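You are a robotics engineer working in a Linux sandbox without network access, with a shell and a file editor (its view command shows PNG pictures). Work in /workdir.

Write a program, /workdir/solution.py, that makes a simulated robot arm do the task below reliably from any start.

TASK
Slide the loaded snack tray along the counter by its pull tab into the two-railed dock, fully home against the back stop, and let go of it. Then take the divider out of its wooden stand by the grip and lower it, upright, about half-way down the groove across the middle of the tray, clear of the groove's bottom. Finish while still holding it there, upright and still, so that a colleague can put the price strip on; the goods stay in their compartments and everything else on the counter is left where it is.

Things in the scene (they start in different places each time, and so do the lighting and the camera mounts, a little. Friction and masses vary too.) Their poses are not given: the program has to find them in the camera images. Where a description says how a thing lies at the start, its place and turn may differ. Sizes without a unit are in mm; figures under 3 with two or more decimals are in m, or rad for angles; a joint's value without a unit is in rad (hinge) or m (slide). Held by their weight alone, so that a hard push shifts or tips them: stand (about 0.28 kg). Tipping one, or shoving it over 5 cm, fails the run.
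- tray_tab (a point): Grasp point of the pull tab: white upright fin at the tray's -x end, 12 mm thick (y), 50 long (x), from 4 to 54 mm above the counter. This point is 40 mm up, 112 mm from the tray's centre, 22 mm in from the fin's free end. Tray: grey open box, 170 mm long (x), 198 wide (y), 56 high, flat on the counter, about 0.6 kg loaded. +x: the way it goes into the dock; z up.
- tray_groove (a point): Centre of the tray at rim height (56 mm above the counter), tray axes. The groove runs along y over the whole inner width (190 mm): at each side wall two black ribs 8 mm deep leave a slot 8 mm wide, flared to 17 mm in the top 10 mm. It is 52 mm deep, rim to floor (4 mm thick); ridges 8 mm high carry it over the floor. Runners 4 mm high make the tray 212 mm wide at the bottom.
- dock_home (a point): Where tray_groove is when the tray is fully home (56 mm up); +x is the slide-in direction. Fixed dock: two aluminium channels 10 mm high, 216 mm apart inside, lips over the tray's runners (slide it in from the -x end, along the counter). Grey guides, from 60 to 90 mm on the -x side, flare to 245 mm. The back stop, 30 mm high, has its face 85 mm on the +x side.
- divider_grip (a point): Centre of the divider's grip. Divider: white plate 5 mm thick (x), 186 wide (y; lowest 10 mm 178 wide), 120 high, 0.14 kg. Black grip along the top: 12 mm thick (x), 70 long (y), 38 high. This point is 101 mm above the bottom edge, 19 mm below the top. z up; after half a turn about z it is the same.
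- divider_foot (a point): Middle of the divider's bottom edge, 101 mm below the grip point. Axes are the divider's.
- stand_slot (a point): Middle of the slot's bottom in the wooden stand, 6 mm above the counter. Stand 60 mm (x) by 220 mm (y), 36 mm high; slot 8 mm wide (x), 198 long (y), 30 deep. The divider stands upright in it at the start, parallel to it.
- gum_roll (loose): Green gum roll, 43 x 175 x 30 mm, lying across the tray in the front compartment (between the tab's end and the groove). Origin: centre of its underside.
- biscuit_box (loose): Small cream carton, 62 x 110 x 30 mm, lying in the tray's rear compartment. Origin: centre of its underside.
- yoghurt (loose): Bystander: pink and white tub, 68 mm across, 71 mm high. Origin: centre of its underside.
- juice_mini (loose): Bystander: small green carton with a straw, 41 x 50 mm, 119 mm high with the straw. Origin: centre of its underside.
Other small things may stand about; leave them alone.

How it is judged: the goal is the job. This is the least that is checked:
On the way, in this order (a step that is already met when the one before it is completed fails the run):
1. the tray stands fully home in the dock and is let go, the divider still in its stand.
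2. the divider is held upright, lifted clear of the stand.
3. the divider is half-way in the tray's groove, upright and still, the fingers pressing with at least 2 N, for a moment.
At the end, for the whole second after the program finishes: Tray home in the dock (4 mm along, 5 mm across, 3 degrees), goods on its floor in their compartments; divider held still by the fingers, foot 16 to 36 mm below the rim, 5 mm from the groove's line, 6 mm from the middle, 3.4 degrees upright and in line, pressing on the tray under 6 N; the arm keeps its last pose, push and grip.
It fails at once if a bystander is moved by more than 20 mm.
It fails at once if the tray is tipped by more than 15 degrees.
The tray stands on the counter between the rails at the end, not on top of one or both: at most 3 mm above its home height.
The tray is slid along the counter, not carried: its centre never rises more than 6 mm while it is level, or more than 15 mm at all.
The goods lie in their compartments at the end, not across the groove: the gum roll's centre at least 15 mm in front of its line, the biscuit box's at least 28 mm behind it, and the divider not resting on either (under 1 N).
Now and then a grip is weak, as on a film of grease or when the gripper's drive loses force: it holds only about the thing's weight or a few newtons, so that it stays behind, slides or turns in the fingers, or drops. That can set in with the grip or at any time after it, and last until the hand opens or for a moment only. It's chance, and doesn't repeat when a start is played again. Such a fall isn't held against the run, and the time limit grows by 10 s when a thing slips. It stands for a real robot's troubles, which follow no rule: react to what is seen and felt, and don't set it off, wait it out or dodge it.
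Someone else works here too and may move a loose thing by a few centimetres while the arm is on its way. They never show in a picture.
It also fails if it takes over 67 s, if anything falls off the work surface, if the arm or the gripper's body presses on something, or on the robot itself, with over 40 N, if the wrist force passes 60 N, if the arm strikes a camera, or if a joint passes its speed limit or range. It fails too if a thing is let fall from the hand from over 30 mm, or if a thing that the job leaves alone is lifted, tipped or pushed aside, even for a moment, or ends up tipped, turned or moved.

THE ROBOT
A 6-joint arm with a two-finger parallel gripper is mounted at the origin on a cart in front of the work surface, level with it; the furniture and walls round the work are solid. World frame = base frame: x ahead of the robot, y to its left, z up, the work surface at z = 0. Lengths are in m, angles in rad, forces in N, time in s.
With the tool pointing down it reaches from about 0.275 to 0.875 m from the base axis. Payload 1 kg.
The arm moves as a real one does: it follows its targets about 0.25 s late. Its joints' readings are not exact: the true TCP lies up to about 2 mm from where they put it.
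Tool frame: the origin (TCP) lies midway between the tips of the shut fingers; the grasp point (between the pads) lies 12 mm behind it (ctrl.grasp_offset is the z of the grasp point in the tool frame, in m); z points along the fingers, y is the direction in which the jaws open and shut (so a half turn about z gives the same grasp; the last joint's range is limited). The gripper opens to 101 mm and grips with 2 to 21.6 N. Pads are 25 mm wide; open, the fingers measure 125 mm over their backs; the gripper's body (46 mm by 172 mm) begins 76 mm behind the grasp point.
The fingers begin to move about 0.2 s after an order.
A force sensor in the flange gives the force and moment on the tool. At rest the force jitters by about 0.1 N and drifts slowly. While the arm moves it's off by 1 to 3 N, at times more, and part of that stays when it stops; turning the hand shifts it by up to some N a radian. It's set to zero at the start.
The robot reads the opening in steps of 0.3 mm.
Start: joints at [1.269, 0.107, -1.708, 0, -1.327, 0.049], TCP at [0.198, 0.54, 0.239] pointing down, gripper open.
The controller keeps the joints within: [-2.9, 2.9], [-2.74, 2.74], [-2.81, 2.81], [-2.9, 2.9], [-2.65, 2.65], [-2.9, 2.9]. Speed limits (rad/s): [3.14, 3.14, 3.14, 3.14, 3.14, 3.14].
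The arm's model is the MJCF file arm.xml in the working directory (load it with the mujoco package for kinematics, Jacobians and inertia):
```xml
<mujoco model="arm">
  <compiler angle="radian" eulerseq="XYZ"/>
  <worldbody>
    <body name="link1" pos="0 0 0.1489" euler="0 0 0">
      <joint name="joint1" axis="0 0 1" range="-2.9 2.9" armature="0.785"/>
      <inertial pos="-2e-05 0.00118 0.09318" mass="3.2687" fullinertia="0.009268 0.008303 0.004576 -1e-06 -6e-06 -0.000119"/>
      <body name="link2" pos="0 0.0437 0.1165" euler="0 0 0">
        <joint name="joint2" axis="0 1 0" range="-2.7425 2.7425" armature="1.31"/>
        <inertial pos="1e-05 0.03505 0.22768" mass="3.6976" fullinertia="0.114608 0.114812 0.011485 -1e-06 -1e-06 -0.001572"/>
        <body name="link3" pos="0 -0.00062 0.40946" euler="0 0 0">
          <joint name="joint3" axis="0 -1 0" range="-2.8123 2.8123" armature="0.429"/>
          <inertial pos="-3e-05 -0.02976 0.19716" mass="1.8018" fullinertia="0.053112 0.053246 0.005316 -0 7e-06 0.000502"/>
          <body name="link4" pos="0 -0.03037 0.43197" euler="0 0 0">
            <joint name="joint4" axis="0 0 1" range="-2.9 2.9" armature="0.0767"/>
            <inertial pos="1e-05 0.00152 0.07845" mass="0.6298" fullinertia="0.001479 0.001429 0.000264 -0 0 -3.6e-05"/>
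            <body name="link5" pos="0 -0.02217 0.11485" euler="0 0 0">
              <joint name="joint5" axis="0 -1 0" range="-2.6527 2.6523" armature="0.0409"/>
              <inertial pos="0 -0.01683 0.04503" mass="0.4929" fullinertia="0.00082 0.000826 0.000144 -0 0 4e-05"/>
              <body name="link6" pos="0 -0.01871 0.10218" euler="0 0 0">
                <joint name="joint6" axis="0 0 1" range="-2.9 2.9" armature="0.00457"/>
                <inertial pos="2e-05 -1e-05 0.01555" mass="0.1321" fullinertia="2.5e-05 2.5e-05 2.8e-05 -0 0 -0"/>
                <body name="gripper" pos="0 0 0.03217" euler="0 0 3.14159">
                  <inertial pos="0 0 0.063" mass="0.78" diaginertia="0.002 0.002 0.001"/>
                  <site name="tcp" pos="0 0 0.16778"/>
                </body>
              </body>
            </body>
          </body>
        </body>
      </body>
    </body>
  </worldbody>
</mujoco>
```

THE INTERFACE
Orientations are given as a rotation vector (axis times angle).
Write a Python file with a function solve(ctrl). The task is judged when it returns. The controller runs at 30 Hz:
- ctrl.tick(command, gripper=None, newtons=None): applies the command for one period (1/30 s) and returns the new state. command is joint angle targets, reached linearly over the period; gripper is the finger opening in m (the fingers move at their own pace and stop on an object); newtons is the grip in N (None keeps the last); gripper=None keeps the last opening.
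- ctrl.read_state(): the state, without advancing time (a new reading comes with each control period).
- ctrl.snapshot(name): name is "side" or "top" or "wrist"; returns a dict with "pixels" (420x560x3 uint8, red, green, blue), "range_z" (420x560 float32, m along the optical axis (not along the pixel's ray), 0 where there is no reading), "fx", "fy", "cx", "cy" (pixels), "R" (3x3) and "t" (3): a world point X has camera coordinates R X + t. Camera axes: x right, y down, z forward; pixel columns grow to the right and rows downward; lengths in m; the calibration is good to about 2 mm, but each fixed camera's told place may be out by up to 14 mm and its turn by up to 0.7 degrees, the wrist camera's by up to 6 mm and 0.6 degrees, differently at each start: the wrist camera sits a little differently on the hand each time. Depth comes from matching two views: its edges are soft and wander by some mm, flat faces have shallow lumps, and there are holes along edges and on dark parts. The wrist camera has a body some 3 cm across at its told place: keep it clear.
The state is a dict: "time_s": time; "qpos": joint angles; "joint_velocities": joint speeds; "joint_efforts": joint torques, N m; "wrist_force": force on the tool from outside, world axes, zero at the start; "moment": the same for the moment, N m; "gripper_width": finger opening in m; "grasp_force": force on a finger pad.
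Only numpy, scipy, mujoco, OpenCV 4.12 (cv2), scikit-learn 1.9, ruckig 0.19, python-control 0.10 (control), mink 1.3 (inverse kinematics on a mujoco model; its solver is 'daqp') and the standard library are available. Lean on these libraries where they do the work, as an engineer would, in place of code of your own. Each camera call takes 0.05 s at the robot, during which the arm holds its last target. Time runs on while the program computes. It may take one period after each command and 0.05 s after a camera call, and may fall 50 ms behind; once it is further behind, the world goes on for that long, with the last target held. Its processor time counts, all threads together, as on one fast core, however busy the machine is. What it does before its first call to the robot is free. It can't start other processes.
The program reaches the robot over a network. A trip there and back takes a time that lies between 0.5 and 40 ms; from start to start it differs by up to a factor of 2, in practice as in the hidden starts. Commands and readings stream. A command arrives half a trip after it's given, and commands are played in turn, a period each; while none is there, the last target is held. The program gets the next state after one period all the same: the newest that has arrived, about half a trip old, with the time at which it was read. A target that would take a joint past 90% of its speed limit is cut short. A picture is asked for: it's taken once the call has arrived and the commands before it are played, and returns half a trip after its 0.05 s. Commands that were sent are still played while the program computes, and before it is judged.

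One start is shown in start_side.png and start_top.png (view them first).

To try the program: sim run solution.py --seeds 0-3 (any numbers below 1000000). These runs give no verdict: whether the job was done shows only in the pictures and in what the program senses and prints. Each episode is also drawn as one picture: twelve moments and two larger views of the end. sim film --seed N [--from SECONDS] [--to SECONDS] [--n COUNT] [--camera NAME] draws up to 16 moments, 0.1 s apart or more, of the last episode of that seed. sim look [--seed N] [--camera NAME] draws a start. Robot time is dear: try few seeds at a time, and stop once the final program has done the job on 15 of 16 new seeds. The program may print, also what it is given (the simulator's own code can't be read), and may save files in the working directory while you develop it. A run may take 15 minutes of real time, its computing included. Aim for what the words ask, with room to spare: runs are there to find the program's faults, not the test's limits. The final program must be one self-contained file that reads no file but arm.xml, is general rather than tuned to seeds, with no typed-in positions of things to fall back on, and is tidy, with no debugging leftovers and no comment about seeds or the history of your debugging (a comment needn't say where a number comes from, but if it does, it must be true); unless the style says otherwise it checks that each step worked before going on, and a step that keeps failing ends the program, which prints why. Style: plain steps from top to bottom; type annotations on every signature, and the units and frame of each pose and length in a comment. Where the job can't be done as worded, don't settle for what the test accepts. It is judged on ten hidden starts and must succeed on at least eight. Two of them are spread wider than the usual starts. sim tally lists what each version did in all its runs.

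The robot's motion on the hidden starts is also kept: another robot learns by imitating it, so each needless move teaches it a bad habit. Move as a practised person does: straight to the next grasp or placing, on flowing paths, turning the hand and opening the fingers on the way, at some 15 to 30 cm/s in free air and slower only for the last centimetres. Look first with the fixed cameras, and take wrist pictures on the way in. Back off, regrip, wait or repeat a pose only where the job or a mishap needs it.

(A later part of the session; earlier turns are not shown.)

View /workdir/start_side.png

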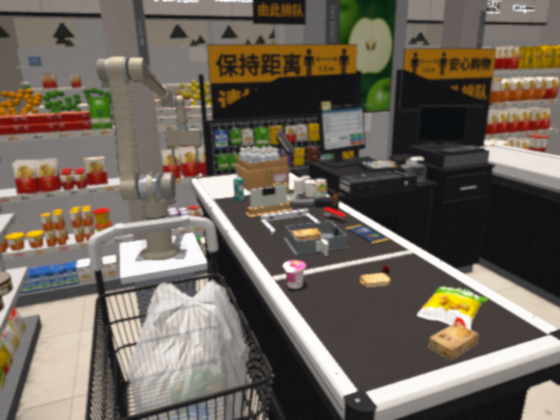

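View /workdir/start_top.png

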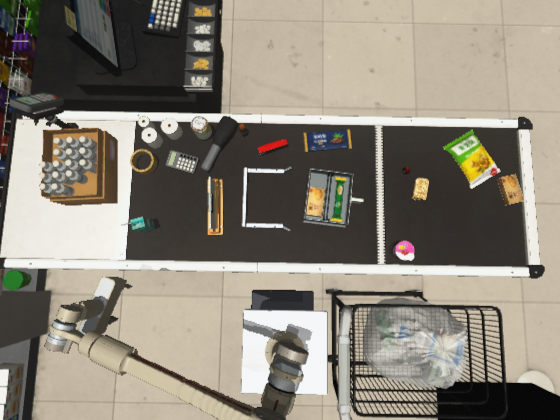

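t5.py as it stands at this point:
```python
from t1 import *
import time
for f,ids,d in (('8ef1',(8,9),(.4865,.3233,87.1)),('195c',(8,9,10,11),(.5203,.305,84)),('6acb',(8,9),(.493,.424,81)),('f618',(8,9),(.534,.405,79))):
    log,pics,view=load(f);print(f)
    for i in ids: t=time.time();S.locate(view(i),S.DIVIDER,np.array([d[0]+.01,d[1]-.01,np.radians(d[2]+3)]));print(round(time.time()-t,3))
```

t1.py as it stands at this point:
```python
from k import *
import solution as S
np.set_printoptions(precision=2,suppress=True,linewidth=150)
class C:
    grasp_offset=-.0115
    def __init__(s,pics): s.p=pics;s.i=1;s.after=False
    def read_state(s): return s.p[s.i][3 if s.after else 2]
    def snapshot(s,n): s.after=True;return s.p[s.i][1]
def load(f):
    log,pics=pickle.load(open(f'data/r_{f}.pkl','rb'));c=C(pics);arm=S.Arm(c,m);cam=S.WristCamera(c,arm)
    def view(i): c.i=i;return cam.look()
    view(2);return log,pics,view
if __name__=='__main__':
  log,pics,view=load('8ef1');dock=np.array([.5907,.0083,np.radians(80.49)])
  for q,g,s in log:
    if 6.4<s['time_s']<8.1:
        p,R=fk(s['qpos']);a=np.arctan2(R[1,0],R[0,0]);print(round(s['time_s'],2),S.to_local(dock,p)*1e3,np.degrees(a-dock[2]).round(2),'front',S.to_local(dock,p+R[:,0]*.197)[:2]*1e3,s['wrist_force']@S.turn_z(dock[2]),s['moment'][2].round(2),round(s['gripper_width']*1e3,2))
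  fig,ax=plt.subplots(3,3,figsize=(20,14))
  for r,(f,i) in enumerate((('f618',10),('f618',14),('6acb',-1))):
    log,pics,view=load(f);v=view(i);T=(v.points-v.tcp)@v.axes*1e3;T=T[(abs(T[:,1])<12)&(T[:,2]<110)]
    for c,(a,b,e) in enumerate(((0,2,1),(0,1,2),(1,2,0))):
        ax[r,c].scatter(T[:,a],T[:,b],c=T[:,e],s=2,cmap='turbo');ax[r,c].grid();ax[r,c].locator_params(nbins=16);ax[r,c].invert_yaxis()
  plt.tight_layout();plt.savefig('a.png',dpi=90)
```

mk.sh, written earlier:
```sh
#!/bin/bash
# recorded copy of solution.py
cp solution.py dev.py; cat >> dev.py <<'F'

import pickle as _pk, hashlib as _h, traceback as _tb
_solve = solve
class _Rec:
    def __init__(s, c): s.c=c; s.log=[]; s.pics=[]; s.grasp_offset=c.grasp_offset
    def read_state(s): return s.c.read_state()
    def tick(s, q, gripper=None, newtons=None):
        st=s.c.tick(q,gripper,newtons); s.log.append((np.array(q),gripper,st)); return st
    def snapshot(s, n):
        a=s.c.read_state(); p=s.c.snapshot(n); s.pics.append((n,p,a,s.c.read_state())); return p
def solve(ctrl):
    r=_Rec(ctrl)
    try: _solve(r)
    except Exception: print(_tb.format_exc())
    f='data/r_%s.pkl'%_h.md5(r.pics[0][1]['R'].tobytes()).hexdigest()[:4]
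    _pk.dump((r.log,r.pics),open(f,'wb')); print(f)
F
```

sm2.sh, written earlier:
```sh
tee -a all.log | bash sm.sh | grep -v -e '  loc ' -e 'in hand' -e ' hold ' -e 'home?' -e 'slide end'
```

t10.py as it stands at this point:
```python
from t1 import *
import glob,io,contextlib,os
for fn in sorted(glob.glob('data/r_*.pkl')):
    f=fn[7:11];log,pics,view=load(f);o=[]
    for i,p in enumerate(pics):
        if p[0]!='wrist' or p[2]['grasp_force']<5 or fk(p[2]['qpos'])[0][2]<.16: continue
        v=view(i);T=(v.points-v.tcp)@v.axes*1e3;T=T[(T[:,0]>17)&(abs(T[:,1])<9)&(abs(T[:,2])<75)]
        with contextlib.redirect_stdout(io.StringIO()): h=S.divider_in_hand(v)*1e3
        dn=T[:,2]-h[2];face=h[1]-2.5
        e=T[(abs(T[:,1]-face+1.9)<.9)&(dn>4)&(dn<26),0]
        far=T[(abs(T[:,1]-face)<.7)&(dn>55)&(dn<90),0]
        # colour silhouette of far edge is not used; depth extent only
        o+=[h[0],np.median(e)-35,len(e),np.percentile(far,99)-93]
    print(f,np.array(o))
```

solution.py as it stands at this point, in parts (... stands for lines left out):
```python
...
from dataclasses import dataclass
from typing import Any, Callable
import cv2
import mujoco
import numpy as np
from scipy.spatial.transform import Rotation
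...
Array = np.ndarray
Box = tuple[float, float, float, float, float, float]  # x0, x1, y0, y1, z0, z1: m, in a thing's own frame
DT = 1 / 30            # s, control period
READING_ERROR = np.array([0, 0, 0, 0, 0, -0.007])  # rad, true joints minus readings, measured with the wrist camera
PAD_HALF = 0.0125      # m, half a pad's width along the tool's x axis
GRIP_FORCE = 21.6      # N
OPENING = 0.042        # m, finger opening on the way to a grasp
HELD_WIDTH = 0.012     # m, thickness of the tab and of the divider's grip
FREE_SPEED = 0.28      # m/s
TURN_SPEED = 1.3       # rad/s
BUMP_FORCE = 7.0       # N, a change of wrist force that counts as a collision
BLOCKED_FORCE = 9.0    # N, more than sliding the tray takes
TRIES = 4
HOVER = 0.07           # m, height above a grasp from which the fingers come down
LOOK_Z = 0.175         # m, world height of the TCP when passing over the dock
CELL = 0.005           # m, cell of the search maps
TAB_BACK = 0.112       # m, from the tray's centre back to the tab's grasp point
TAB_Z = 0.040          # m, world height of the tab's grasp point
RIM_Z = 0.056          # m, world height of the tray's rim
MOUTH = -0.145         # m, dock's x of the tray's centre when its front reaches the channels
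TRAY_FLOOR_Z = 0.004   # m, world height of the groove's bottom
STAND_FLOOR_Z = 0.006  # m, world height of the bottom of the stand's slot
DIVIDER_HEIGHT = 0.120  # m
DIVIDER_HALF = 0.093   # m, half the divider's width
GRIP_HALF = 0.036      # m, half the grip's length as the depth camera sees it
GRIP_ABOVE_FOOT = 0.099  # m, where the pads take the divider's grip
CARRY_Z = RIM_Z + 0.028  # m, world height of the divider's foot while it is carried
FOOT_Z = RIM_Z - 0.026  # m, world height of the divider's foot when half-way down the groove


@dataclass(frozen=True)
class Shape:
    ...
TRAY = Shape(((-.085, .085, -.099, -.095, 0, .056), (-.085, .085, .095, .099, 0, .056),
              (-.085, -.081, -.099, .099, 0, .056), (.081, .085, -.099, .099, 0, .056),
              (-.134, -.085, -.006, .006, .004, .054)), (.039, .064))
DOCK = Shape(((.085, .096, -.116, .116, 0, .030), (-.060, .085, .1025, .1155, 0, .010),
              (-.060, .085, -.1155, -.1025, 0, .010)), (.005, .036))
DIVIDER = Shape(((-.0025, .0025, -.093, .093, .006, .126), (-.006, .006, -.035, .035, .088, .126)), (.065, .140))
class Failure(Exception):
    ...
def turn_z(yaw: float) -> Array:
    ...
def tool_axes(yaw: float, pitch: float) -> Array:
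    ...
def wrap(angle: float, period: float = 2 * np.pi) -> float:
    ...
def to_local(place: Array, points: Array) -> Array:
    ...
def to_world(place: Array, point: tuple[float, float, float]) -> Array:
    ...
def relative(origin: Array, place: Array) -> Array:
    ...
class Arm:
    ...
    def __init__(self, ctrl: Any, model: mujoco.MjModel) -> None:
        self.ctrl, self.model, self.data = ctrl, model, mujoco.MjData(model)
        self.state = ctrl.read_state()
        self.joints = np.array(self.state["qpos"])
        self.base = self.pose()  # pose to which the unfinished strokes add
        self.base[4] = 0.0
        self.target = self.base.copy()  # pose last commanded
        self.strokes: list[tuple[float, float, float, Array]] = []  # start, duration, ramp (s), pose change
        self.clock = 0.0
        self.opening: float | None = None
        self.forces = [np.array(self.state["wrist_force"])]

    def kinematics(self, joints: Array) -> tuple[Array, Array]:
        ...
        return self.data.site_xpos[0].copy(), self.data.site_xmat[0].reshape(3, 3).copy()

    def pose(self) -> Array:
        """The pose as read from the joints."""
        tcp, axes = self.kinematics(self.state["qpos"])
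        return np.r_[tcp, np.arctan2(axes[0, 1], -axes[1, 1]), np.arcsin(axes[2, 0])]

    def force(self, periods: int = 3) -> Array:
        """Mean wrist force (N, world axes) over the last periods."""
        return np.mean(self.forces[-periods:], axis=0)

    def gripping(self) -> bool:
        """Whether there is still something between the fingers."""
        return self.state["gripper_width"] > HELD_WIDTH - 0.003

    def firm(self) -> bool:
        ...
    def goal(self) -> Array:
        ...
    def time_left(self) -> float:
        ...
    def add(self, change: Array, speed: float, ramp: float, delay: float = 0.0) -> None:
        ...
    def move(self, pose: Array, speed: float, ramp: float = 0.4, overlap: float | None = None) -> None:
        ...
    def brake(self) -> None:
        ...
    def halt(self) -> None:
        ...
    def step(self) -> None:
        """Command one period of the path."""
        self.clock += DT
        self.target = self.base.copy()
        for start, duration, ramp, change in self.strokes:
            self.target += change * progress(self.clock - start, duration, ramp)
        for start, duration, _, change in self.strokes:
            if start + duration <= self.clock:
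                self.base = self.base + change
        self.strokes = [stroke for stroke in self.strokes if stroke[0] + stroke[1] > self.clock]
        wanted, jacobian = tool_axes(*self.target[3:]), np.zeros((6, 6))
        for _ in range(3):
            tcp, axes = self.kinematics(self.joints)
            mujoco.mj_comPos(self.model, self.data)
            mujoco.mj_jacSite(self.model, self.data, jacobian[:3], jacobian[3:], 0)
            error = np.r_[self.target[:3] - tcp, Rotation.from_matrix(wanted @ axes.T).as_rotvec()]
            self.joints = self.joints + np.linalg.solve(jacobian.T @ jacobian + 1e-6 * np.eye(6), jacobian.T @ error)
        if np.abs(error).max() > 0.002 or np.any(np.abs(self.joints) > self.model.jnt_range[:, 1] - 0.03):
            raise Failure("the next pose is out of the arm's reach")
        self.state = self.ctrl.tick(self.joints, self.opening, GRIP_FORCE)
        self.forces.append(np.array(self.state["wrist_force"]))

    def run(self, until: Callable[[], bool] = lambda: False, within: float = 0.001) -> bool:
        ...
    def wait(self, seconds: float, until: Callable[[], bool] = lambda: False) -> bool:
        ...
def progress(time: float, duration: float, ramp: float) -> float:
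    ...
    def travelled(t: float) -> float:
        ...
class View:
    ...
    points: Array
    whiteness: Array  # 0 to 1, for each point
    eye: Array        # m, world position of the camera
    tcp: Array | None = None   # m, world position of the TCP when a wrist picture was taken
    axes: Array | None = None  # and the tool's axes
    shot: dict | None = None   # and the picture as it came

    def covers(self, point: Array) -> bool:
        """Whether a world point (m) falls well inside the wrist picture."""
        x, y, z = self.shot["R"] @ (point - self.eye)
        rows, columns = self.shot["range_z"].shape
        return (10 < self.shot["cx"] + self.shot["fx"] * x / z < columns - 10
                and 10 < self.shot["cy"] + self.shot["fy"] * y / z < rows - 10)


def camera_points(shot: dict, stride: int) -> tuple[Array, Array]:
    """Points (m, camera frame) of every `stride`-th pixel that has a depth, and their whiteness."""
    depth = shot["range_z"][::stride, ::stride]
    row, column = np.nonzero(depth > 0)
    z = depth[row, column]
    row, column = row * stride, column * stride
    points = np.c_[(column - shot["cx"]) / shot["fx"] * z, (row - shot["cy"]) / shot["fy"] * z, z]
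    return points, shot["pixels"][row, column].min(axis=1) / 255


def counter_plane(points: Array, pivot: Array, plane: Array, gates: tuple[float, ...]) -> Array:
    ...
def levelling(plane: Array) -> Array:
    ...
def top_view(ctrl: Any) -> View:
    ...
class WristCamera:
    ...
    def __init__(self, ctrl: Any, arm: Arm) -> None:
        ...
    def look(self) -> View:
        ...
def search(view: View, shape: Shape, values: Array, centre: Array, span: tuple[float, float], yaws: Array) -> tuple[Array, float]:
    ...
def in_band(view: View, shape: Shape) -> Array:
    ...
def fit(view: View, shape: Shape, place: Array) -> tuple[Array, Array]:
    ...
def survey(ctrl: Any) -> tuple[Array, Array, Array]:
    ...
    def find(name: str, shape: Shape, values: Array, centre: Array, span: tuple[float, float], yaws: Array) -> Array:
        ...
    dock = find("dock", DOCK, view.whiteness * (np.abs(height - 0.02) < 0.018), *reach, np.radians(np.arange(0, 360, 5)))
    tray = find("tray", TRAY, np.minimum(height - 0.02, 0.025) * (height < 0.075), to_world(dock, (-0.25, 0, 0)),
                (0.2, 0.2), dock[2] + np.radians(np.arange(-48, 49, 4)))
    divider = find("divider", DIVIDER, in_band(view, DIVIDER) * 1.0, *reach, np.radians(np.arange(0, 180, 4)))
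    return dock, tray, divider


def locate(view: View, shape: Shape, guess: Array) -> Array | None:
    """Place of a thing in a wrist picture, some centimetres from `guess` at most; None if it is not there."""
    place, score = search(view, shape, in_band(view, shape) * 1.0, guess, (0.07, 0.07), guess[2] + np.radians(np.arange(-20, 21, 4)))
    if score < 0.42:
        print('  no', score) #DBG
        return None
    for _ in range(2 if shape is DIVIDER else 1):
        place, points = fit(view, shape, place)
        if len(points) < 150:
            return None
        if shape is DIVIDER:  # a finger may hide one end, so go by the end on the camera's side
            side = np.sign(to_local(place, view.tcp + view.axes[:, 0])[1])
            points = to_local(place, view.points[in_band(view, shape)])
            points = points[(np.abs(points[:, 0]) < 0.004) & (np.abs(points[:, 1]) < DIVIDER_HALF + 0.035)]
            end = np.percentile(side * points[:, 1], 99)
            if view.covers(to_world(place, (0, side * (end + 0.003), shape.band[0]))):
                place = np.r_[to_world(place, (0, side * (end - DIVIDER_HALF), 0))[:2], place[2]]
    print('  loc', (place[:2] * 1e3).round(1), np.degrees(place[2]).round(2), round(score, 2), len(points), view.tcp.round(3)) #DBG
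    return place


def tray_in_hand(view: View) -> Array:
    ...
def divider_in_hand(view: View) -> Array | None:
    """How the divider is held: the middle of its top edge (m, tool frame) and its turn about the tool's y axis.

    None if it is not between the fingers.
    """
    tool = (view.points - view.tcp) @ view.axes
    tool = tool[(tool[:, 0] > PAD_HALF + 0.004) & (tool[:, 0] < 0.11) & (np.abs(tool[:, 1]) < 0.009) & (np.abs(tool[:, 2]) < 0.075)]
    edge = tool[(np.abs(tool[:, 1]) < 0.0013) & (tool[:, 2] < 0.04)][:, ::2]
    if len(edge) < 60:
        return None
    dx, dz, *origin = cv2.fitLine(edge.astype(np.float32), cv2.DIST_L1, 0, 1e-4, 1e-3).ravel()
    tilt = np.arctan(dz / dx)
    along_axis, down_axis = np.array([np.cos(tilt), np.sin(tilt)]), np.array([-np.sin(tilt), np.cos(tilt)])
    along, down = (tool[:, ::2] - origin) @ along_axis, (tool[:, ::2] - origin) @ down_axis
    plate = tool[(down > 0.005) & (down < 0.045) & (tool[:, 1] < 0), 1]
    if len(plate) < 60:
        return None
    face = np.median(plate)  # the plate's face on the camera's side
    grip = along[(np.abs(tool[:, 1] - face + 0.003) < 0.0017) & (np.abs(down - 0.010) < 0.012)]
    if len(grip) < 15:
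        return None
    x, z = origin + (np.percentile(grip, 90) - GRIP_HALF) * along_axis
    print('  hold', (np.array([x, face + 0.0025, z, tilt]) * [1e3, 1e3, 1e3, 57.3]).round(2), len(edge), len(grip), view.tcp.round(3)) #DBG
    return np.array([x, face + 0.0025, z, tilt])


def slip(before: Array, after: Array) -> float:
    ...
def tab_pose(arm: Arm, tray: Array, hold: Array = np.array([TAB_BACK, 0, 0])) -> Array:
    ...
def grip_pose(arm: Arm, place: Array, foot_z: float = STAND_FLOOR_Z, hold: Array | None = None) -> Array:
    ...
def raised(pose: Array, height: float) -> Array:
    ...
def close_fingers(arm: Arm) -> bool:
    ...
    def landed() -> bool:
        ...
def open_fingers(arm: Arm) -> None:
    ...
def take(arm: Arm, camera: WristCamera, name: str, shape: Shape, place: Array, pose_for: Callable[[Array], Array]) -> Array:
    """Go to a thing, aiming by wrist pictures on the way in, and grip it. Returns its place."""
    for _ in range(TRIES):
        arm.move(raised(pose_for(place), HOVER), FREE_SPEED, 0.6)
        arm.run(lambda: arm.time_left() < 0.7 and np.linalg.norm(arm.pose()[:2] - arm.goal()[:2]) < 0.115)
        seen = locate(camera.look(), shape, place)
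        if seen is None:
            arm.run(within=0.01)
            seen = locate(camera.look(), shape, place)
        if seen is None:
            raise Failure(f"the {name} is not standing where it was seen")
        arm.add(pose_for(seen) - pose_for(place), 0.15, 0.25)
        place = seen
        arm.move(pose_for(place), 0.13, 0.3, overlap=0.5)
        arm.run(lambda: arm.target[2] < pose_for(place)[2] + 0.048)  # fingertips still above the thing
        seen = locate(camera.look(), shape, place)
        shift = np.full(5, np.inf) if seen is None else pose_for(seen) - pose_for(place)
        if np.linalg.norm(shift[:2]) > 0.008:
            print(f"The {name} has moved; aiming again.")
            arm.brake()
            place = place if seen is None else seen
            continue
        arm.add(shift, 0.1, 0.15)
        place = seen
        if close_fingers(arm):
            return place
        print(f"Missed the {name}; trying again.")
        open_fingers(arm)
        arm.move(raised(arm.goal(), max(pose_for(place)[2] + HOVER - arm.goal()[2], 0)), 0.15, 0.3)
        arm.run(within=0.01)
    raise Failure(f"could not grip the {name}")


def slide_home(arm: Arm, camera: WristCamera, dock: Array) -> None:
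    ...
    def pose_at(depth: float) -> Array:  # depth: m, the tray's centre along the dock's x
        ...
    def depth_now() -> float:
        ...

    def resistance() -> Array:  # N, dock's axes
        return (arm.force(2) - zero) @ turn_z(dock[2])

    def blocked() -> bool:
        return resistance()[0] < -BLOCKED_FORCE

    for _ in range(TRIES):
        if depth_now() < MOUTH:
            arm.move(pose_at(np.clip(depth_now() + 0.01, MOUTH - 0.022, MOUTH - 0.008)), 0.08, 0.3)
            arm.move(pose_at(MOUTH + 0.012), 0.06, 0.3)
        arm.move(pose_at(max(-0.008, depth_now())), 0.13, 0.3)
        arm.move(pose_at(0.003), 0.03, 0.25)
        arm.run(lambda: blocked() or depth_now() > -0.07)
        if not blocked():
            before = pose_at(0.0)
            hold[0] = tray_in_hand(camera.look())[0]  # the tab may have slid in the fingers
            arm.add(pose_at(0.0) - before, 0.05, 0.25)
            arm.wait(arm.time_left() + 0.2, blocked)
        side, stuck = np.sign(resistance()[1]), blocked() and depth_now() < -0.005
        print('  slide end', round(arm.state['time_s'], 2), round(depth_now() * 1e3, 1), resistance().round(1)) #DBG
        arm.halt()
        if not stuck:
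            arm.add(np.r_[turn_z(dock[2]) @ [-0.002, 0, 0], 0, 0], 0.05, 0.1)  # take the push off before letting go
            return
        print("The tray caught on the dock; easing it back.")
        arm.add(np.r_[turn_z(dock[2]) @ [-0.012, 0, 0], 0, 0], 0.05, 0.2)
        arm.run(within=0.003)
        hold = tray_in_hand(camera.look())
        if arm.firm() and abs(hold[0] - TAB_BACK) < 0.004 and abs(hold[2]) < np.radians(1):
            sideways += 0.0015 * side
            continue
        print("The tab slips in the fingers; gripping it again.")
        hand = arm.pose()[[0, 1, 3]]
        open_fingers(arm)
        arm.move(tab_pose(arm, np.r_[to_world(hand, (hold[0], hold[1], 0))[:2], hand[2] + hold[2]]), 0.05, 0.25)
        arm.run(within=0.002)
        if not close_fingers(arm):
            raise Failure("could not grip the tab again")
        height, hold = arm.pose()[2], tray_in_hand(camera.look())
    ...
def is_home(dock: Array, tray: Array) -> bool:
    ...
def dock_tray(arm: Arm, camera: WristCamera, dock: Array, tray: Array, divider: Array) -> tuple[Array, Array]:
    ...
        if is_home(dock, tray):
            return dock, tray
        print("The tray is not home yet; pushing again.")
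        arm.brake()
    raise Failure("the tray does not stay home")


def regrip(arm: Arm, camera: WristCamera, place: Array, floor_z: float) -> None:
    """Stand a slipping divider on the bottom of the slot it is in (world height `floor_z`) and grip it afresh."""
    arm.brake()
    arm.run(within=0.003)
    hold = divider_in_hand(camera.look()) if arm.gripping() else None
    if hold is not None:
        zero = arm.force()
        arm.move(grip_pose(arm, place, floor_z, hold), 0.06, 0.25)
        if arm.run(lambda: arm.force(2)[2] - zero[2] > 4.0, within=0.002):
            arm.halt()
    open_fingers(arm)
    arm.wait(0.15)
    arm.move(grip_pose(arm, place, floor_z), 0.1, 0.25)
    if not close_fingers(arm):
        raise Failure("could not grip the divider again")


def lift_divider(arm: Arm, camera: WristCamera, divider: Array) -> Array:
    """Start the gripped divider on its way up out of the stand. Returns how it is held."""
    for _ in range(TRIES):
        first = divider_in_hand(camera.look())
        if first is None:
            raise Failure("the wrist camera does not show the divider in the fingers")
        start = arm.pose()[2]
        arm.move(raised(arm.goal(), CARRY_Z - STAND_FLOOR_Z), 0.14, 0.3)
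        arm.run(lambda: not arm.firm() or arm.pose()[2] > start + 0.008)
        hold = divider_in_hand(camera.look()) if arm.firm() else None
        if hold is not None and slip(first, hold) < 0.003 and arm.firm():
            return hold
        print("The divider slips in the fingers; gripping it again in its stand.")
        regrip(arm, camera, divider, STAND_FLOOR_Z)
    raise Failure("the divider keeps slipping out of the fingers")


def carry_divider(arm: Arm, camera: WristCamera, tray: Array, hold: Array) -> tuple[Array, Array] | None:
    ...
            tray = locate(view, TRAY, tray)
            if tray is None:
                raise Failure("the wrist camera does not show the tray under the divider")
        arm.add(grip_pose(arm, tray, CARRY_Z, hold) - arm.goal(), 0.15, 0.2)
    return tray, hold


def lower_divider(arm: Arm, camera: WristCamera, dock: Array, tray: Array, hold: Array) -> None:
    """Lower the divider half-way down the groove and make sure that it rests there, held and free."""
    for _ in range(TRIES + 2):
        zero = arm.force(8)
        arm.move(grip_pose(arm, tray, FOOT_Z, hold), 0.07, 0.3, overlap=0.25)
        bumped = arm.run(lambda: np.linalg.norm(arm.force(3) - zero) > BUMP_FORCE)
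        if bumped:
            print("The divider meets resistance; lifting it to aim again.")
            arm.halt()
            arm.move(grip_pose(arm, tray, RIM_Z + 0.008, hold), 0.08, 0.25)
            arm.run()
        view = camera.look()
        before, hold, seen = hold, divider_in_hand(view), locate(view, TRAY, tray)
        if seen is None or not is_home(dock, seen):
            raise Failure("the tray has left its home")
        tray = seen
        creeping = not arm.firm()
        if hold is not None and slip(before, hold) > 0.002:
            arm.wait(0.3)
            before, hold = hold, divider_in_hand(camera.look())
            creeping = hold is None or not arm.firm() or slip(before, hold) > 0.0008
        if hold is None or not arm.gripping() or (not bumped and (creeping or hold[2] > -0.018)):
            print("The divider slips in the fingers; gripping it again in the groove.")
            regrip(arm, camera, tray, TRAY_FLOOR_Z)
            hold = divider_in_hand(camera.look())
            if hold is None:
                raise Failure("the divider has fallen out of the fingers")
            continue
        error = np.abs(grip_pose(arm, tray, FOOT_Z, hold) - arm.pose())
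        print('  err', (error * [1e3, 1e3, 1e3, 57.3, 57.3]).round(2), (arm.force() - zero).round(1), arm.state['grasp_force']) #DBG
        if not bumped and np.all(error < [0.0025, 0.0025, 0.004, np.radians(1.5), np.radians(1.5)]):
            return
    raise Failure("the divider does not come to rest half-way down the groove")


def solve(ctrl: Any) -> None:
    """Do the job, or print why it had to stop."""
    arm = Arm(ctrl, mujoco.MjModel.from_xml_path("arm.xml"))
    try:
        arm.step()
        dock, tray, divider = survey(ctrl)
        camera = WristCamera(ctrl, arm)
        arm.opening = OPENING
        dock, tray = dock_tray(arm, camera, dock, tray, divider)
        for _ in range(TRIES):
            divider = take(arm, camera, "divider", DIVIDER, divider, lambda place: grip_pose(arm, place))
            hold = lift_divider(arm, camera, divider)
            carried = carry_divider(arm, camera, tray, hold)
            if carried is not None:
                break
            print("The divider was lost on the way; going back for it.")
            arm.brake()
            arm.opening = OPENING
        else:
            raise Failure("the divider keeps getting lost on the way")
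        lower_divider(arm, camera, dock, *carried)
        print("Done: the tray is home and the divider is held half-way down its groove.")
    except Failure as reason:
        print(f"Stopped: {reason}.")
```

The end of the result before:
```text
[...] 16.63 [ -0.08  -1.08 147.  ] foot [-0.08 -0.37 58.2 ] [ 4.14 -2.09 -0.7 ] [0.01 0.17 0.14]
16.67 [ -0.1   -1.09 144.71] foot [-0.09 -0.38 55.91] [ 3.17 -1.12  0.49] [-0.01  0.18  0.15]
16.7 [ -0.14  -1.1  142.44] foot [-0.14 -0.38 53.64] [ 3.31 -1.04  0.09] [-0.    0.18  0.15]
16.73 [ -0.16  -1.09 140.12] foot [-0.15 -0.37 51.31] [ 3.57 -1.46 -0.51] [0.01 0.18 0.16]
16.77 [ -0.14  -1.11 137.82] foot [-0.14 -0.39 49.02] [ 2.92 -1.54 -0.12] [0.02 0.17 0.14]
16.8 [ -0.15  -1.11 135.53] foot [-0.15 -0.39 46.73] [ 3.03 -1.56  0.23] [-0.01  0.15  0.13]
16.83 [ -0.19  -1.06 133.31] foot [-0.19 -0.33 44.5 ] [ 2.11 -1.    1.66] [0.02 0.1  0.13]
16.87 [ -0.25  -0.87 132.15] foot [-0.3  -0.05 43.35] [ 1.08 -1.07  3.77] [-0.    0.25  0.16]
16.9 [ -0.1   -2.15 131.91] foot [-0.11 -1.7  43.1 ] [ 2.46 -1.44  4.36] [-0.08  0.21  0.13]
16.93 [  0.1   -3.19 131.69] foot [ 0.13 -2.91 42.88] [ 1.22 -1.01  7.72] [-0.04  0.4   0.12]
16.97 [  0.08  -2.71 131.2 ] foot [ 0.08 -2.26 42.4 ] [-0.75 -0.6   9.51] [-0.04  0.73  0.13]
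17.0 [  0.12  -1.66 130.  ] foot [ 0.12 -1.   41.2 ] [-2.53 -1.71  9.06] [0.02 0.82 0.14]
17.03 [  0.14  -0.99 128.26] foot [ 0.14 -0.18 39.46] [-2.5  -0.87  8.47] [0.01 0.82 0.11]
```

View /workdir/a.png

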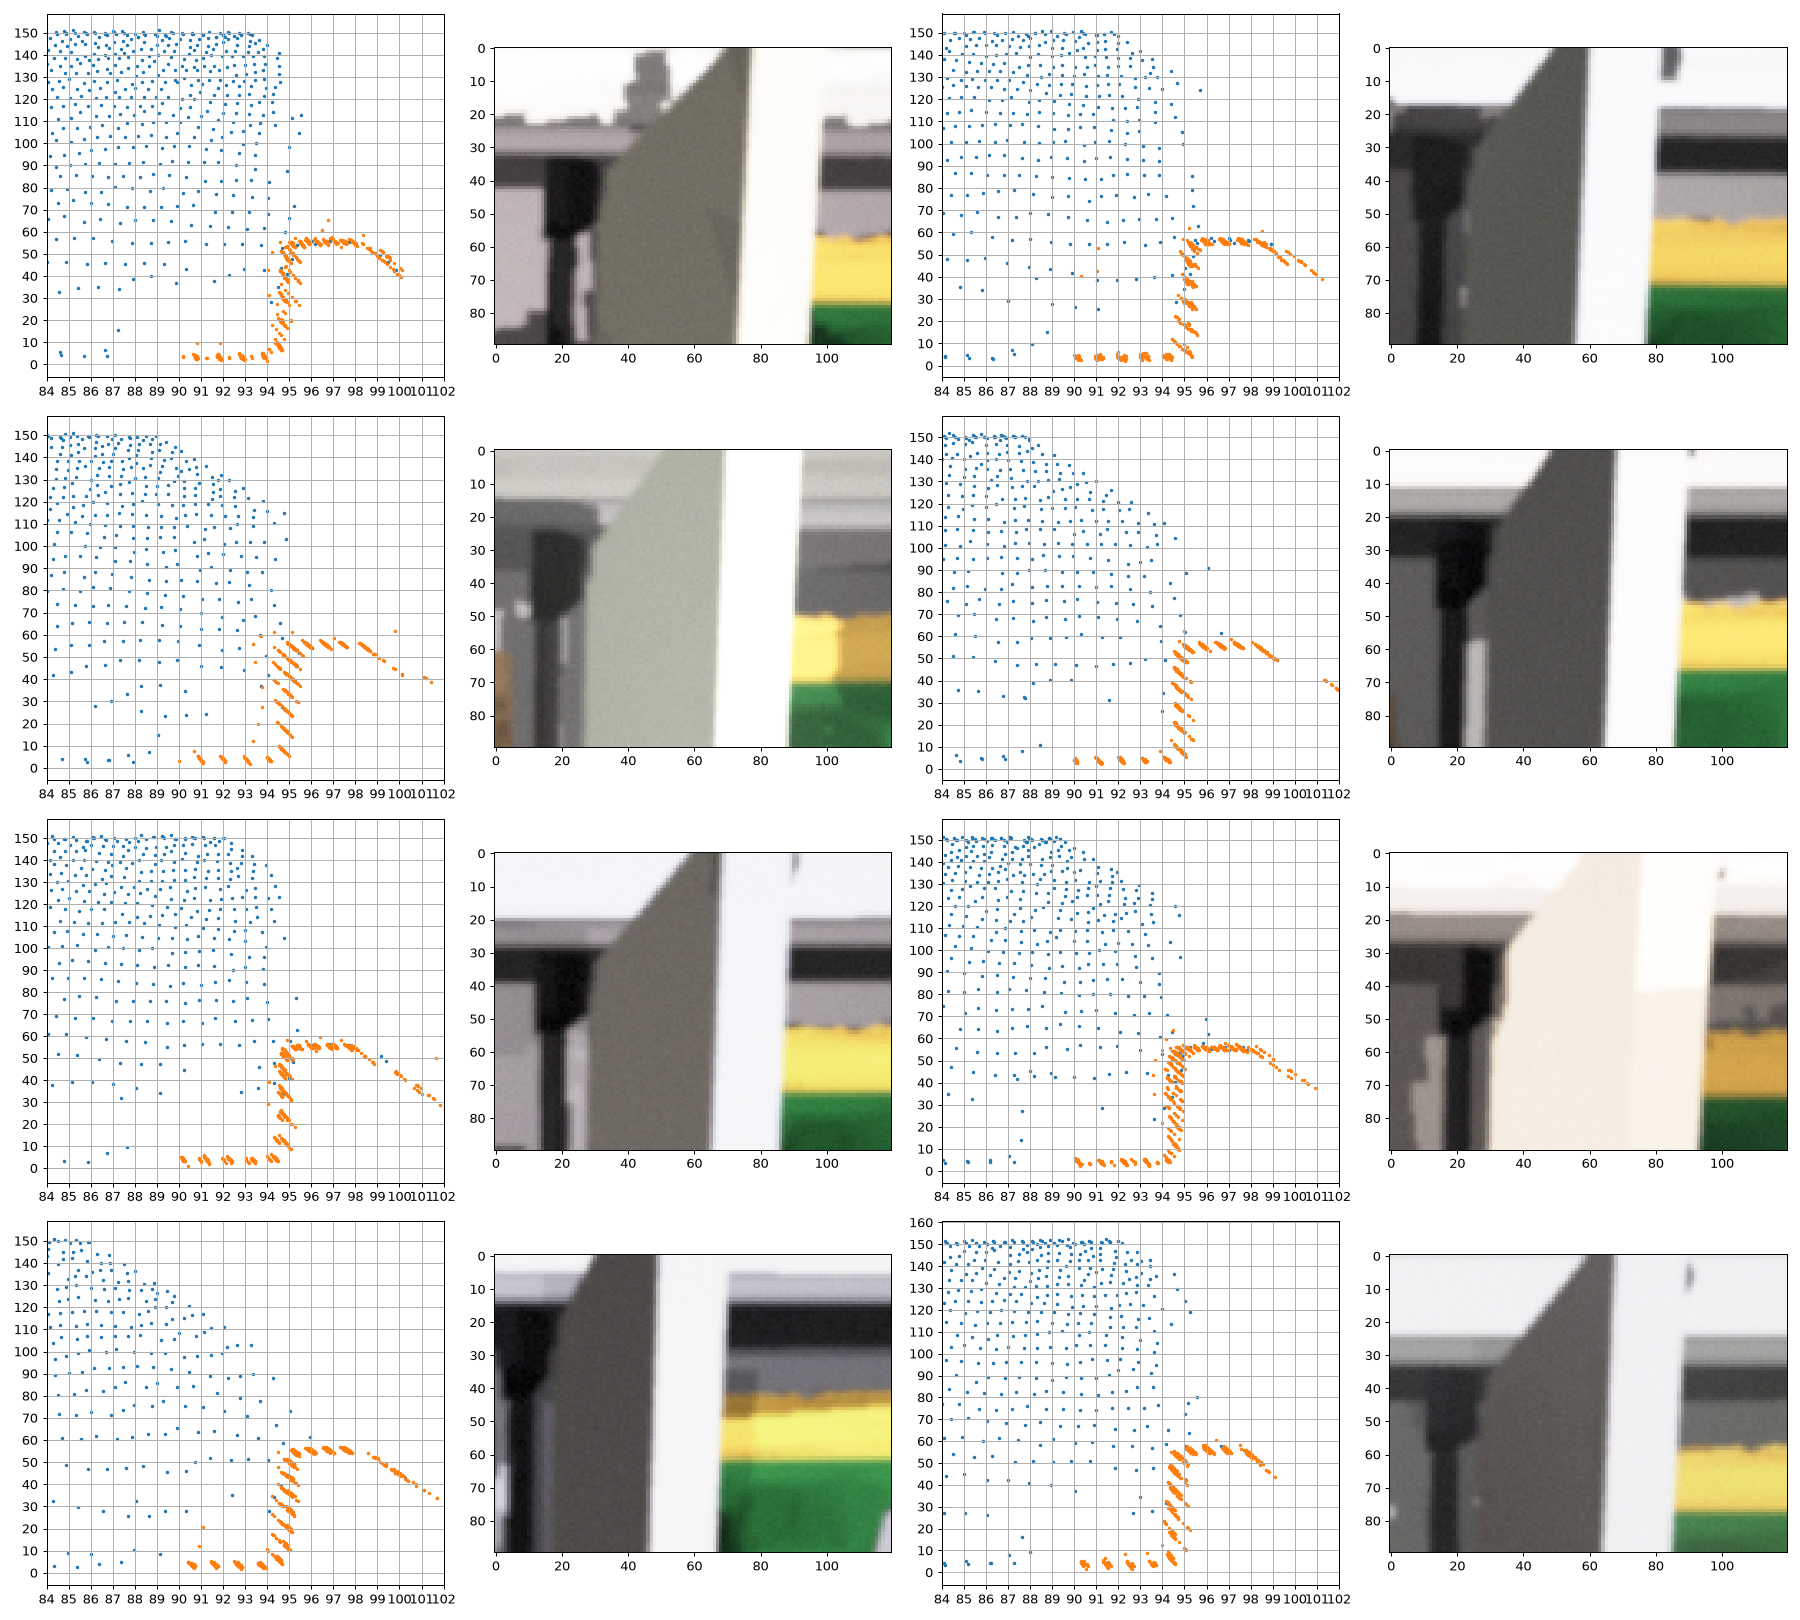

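```bash
cd /workdir; python - <<'E'
s=open('solution.py').read()
def rep(a,b):
    global s
    assert s.count(a)==1,(s.count(a),a); s=s.replace(a,b)
rep("GRIP_HALF = 0.036      # m, half the grip's length as the depth camera sees it","GRIP_HALF = 0.035      # m, half the grip's length")
a=s.index("    grip = along[");b=s.index("    print('  hold'")
s=s[:a]+'''    grip = along[(np.abs(tool[:, 1] - face + 0.003) < 0.002) & (np.abs(down - 0.012) < 0.014)]  # standing proud of it
    if len(grip) < 15:
        return None
    x, z = origin + (np.median(grip[grip > np.percentile(grip, 96) - 0.001]) - GRIP_HALF) * along_axis
'''+s[b:]
a=s.index("    def covers(");b=s.index("def camera_points")
s=s[:a]+'''    def sees_past(self, point: Array) -> bool:
        """Whether the wrist picture shows this world point (m) to be empty space."""
        x, y, z = self.shot["R"] @ (point - self.eye)
        row, column = round(self.shot["cy"] + self.shot["fy"] * y / z), round(self.shot["cx"] + self.shot["fx"] * x / z)
        patch = self.shot["range_z"][max(row - 4, 0):max(row + 5, 0), max(column - 4, 0):max(column + 5, 0)]
        return patch.size == 81 and np.percentile(patch, 30) > z + 0.015


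'''+s[b:]
a=s.index("        if shape is DIVIDER:  # a finger");b=s.index("    print('  loc'")
s=s[:a]+'''        if shape is DIVIDER:
            place = align_end(view, place)
'''+s[b:]
rep("def locate(",'''def align_end(view: View, place: Array) -> Array:
    """Shift a divider's place along the plate to match an end that is neither hidden nor out of the picture."""
    points = to_local(place, view.points[in_band(view, DIVIDER)])
    along = points[(np.abs(points[:, 0]) < 0.004) & (np.abs(points[:, 1]) < DIVIDER_HALF + 0.04), 1]
    ahead = np.sign(to_local(place, view.tcp + view.axes[:, 0])[1])
    for side in (ahead, -ahead):
        end = np.percentile(side * along, 99)
        if any(view.sees_past(to_world(place, (0, side * (end + 0.006), z))) for z in (0.07, 0.12)):
            return np.r_[to_world(place, (0, side * (end - DIVIDER_HALF), 0))[:2], place[2]]
    return place


def locate(''')
# bump handling
rep('''        self.forces = [np.array(self.state["wrist_force"])]''','''        self.wrenches = [np.r_[self.state["wrist_force"], self.state["moment"]]]''')
rep('''        self.forces.append(np.array(self.state["wrist_force"]))''','''        self.wrenches.append(np.r_[self.state["wrist_force"], self.state["moment"]])''')
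rep('''    def force(self, periods: int = 3) -> Array:
        """Mean wrist force (N, world axes) over the last periods."""
        return np.mean(self.forces[-periods:], axis=0)
''','''    def wrench(self, periods: int) -> Array:
        """Mean force (N) and moment (N m) at the flange over the last periods, world axes."""
        return np.mean(self.wrenches[-periods:], axis=0)

    def force(self, periods: int = 3) -> Array:
        """The force alone."""
        return self.wrench(periods)[:3]
''')
a=s.index("def lower_divider");b=s.index("def solve(")
s=s[:a]+'''def lower_divider(arm: Arm, camera: WristCamera, dock: Array, tray: Array, hold: Array) -> None:
    """Lower the divider half-way down the groove and make sure that it rests there, held and free."""
    aim = np.zeros(3)  # m, world: correction to the tray's place, learnt from contacts
    for _ in range(TRIES + 2):
        zero = arm.wrench(8)
        arm.move(grip_pose(arm, tray + aim, FOOT_Z, hold), 0.06, 0.3, overlap=0.25)
        bumped = arm.run(lambda: np.linalg.norm(arm.force(2) - zero[:3]) > 5.0)
        if bumped:
            print("The divider meets resistance; lifting it to aim again.")
            force, moment = np.split(arm.wrench(2) - zero, 2)
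            axes = tool_axes(arm.pose()[3], 0.0)
            about_foot = moment + np.cross([0, 0, FLANGE_ABOVE_FOOT], force)
            aim[:2] -= 0.0012 * np.sign(about_foot @ axes[:, 1]) * axes[:2, 0]  # away from the end that struck
            arm.halt()
            arm.move(raised(arm.goal(), 0.012), 0.06, 0.2)
            arm.run()
        view = camera.look()
        before, hold, tray = hold, divider_in_hand(view), locate(view, TRAY, tray)
        if tray is None or not is_home(dock, tray):
            raise Failure("the tray has left its home")
        slipping = hold is None or not arm.firm()
        if not slipping and not bumped and slip(before, hold) > 0.002:
            arm.wait(0.3)
            before, hold = hold, divider_in_hand(camera.look())
            slipping = hold is None or slip(before, hold) > 0.001 or hold[2] > -0.018  # still moving, or barely held
        if slipping:
            print("The divider slips in the fingers; gripping it again in the groove.")
            hold = regrip(arm, camera, tray + aim, TRAY_FLOOR_Z)
            continue
        error = np.abs(grip_pose(arm, tray + aim, FOOT_Z, hold) - arm.pose())
        print('  err', (error * [1e3, 1e3, 1e3, 57.3, 57.3]).round(2), (arm.force() - zero[:3]).round(1), arm.state['grasp_force']) #DBG
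        if not bumped and np.all(error < [0.0025, 0.0025, 0.004, np.radians(1.5), np.radians(1.5)]):
            #TOUCH
            return
    raise Failure("the divider does not come to rest half-way down the groove")


'''+s[b:]
rep("CARRY_Z = ","FLANGE_ABOVE_FOOT = 0.256  # m, from the held divider's foot up to the force sensor\nCARRY_Z = ")
rep('''floor_z: float) -> None:
    """Stand a slipping divider on the bottom of the slot it is in (world height `floor_z`) and grip it afresh."""''','''floor_z: float) -> Array:
    """Stand a slipping divider on the bottom of its slot (world height `floor_z`) and grip it afresh. Returns the hold."""''')
rep('''    if not close_fingers(arm):
        raise Failure("could not grip the divider again")
''','''    hold = divider_in_hand(camera.look()) if close_fingers(arm) else None
    if hold is None:
        raise Failure("could not grip the divider again")
    return hold
''')
rep('''    for _ in range(TRIES):
        first = divider_in_hand(camera.look())
        if first is None:
            raise Failure("the wrist camera does not show the divider in the fingers")
''','''    first = divider_in_hand(camera.look())
    if first is None:
        raise Failure("the wrist camera does not show the divider in the fingers")
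    for _ in range(TRIES):
''')
rep("        regrip(arm, camera, divider, STAND_FLOOR_Z)","        first = regrip(arm, camera, divider, STAND_FLOOR_Z)")
open('solution.py','w').write(s)
E
python t10.py | head -12;  python t5.py | grep -v '^0' | head -0
cat > t13.py <<'E'
from t1 import *
import glob,io,contextlib
for fn in sorted(glob.glob('data/r_*.pkl')):
    f=fn[7:11];log,pics,view=load(f)
    g=[i for i,p in enumerate(pics) if p[0]=='wrist' and p[2]['grasp_force']>5 and fk(p[2]['qpos'])[0][2]>.08]
    if not g: continue
    with contextlib.redirect_stdout(io.StringIO()):
        v=view(g[0]);h=S.divider_in_hand(v);c=v.tcp+v.axes@h[:3];d=np.r_[c[:2],np.arctan2(v.axes[1,0],v.axes[0,0])+np.pi/2]
        i0=max(i for i in range(g[0]) if pics[i][2]['grasp_force']>5)+2
        o=[S.locate(view(i),S.DIVIDER,d+[.008,-.006,.03]) for i in range(i0,g[0])]
    print(f,*[None if x is None else (S.relative(d,x)*[1e3,1e3,57.3]).round(1) for x in o])
E
python t13.py
./mk.sh; python - <<'E'
s=open('dev.py').read()
s=s.replace("            #TOUCH\n",'''            g=arm.goal();ax=tool_axes(g[3],0)[:,0]
            for dy in (.0035,-.0035):
                arm.move(g+np.r_[ax*dy,0,0],.005,.2);arm.run(within=.0003);v=camera.look();h=divider_in_hand(v);t=locate(v,TRAY,tray)
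                print('TOUCH',dy,(to_local(t,v.tcp+v.axes@(h[:3]+[.094*-h[3],0,.094]))*1e3).round(2),'tray',(relative(tray,t)*1e3).round(2))
''')
open('dev.py','w').write(s)
E
sim run dev.py --seeds 17,25,26 | bash sm2.sh
```

```text
195c [ 1.58  1.61 31.    0.33  1.65  1.71 31.    0.17]
291c [ 0.48  0.6  31.   -1.04  0.55  0.61 32.   -1.29]
2e09 [ 5.2   5.32 24.    3.76  5.05  5.21 25.    3.79]
43d3 [ 0.25  0.46 30.   -1.19  0.27  0.34 31.   -0.82]
4619 [-0.04  0.06 24.   -1.35 -0.05  0.13 30.   -1.86]
4bdd [ 1.13  1.08 38.   -0.52  1.05  1.14 35.   -1.27]
61a9 [-1.12 -0.89 22.   -1.31 -0.78 -0.68 30.   -2.02]
6acb [ 1.26  1.41 31.   -0.98  1.22  1.22 33.   -0.72]
7e46 [-0.27 -0.23 24.   -1.32 -0.32 -0.14 26.   -1.25]
8242 [-0.4  -0.26 40.   -1.21 -0.22 -0.17 34.   -0.93]
828b [ 0.19  0.35 24.   -1.16  0.21  0.3  31.   -0.57]
8ef1 [ 0.82  1.08 28.   -0.59  1.    1.11 36.   -0.42]
195c [-0.6  1.1  0.1] [-0.6  0.8 -0.4] [-0.5 -0.5 -0.2] [-0.7  1.5 -0. ]
291c [-0.7 -2.1 -0.2] [-0.4 -5.4  0. ]
2e09 [-0.2  0.9 -0.1] [-0.5 -2.1  0.1]
43d3 [-0.6 -2.1  0.3] [-0.4  0.7  0. ]
4619 [ 0.3  1.1 -0.6] [-0.4  0.1 -0.1]
4bdd [-0.4  0.3  0.2] [-0.4  1.3 -0. ]
61a9 [-0.5 -2.   0.3] [ -0.7 -14.5   0.1]
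6acb [-2.5  1.8  1.9] [-2.3  1.7  2. ]
7e46 [-0.7  1.9  0.4] [-0.7  1.   0. ]
8242 [-0.3 -2.6  0.4] [-0.3  0.  -0. ]
828b [-0.1 -1.5 -0.2] [-0.3  0.6  0. ]
8ef1 [-3.8  1.6  2.8] [-2.4  1.7  1.4]
9c41 [-0.4  0.3 -0.3] [-0.4 -3.2 -0.2] [-0.3  1.4 -0.1] [-0.4  1.  -0. ]
a51e [-0.4 -2.2  0.4] [-0.4  0.8 -0. ]
bf47 [-0.1  1.4 -0. ] [-0.6  0.5  0.1]
bfe5 [ 0.2 -1.5  0. ] [-0.4  0.8  0. ]
c10c [-0.3  1.  -0.2] [-0.6  0.4  0. ]
c40a [-0.4 -2.8  0. ] [-0.9  0.7  0.1]
c87c [-0.8  0.9  0.6] [-0.5  0.6  0. ]
cc43 [-0.5  1.3  0.3] [-0.4  0.9  0.1]
d35e [ 0.  -2.1 -0.4] [-0.5  0.7 -0. ]
d772 [-0.4  7.   0. ] [ -0.7 -14.8   0.2] [-0.6  0.   0.1] [-0.5  0.5  0. ]
d9c8 [-0.6 -2.6  0.2] [-0.2 -5.2 -0. ]
f3f6 [-0.   1.6 -0. ] [-0.3  0.5  0. ]
f618 [-1.6  0.6  1.1] [-0.8  1.2  0.2]
seed 17: ran (23.87 s, 0.13 s of it while the program computed)
  peaks : {'wrist_N': 6.3, 'joint_speed': 0.52}
    The divider has moved; aiming again.
      err [0.43 0.24 0.92 0.02 0.01] [-0.2 -0.2 -0.4] 21.597179174423218
    TOUCH 0.0035 [ 0.11 -1.6  55.71] tray [-0.04 -1.86 -0.38]
    TOUCH -0.0035 [ 0.19  2.63 56.34] tray [ 0.01  0.56 -0.37]
    Done: the tray is home and the divider is held half-way down its groove.
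    after: dF [-0.5  0.2  0. ] minforce 21.6
    data/r_9c41.pkl
seed 25: ran (23.67 s, 0.15 s of it while the program computed)
  peaks : {'wrist_N': 5.7, 'joint_speed': 0.48}
      err [0.06 0.05 0.94 0.05 0.07] [-0.6  1.   0.4] 21.59204363822937
    TOUCH 0.0035 [ 0.03 -1.93 56.01] tray [ 0.02 -1.64 -1.59]
    TOUCH -0.0035 [ 0.05  2.53 56.18] tray [ 0.07  1.22 -0.92]
    Done: the tray is home and the divider is held half-way down its groove.
    after: dF [-0.1 -0.3 -0.6] minforce 21.6
    data/r_4cd0.pkl
seed 26: ran (24.02 s, 0.16 s of it while the program computed)
  peaks : {'wrist_N': 6.55, 'joint_speed': 0.37}
      err [0.51 0.03 0.83 0.03 0.08] [-0.8 -0.3 -1.6] 21.478804349899292
    TOUCH 0.0035 [-0.03 -1.57 55.67] tray [-0.01 -1.56 -0.8 ]
    TOUCH -0.0035 [-0.09  2.3  56.18] tray [ 0.08  0.45 -0.  ]
    Done: the tray is home and the divider is held half-way down its groove.
    after: dF [0.1 0.1 0.3] minforce 21.5
    data/r_3978.pkl
3 run
```

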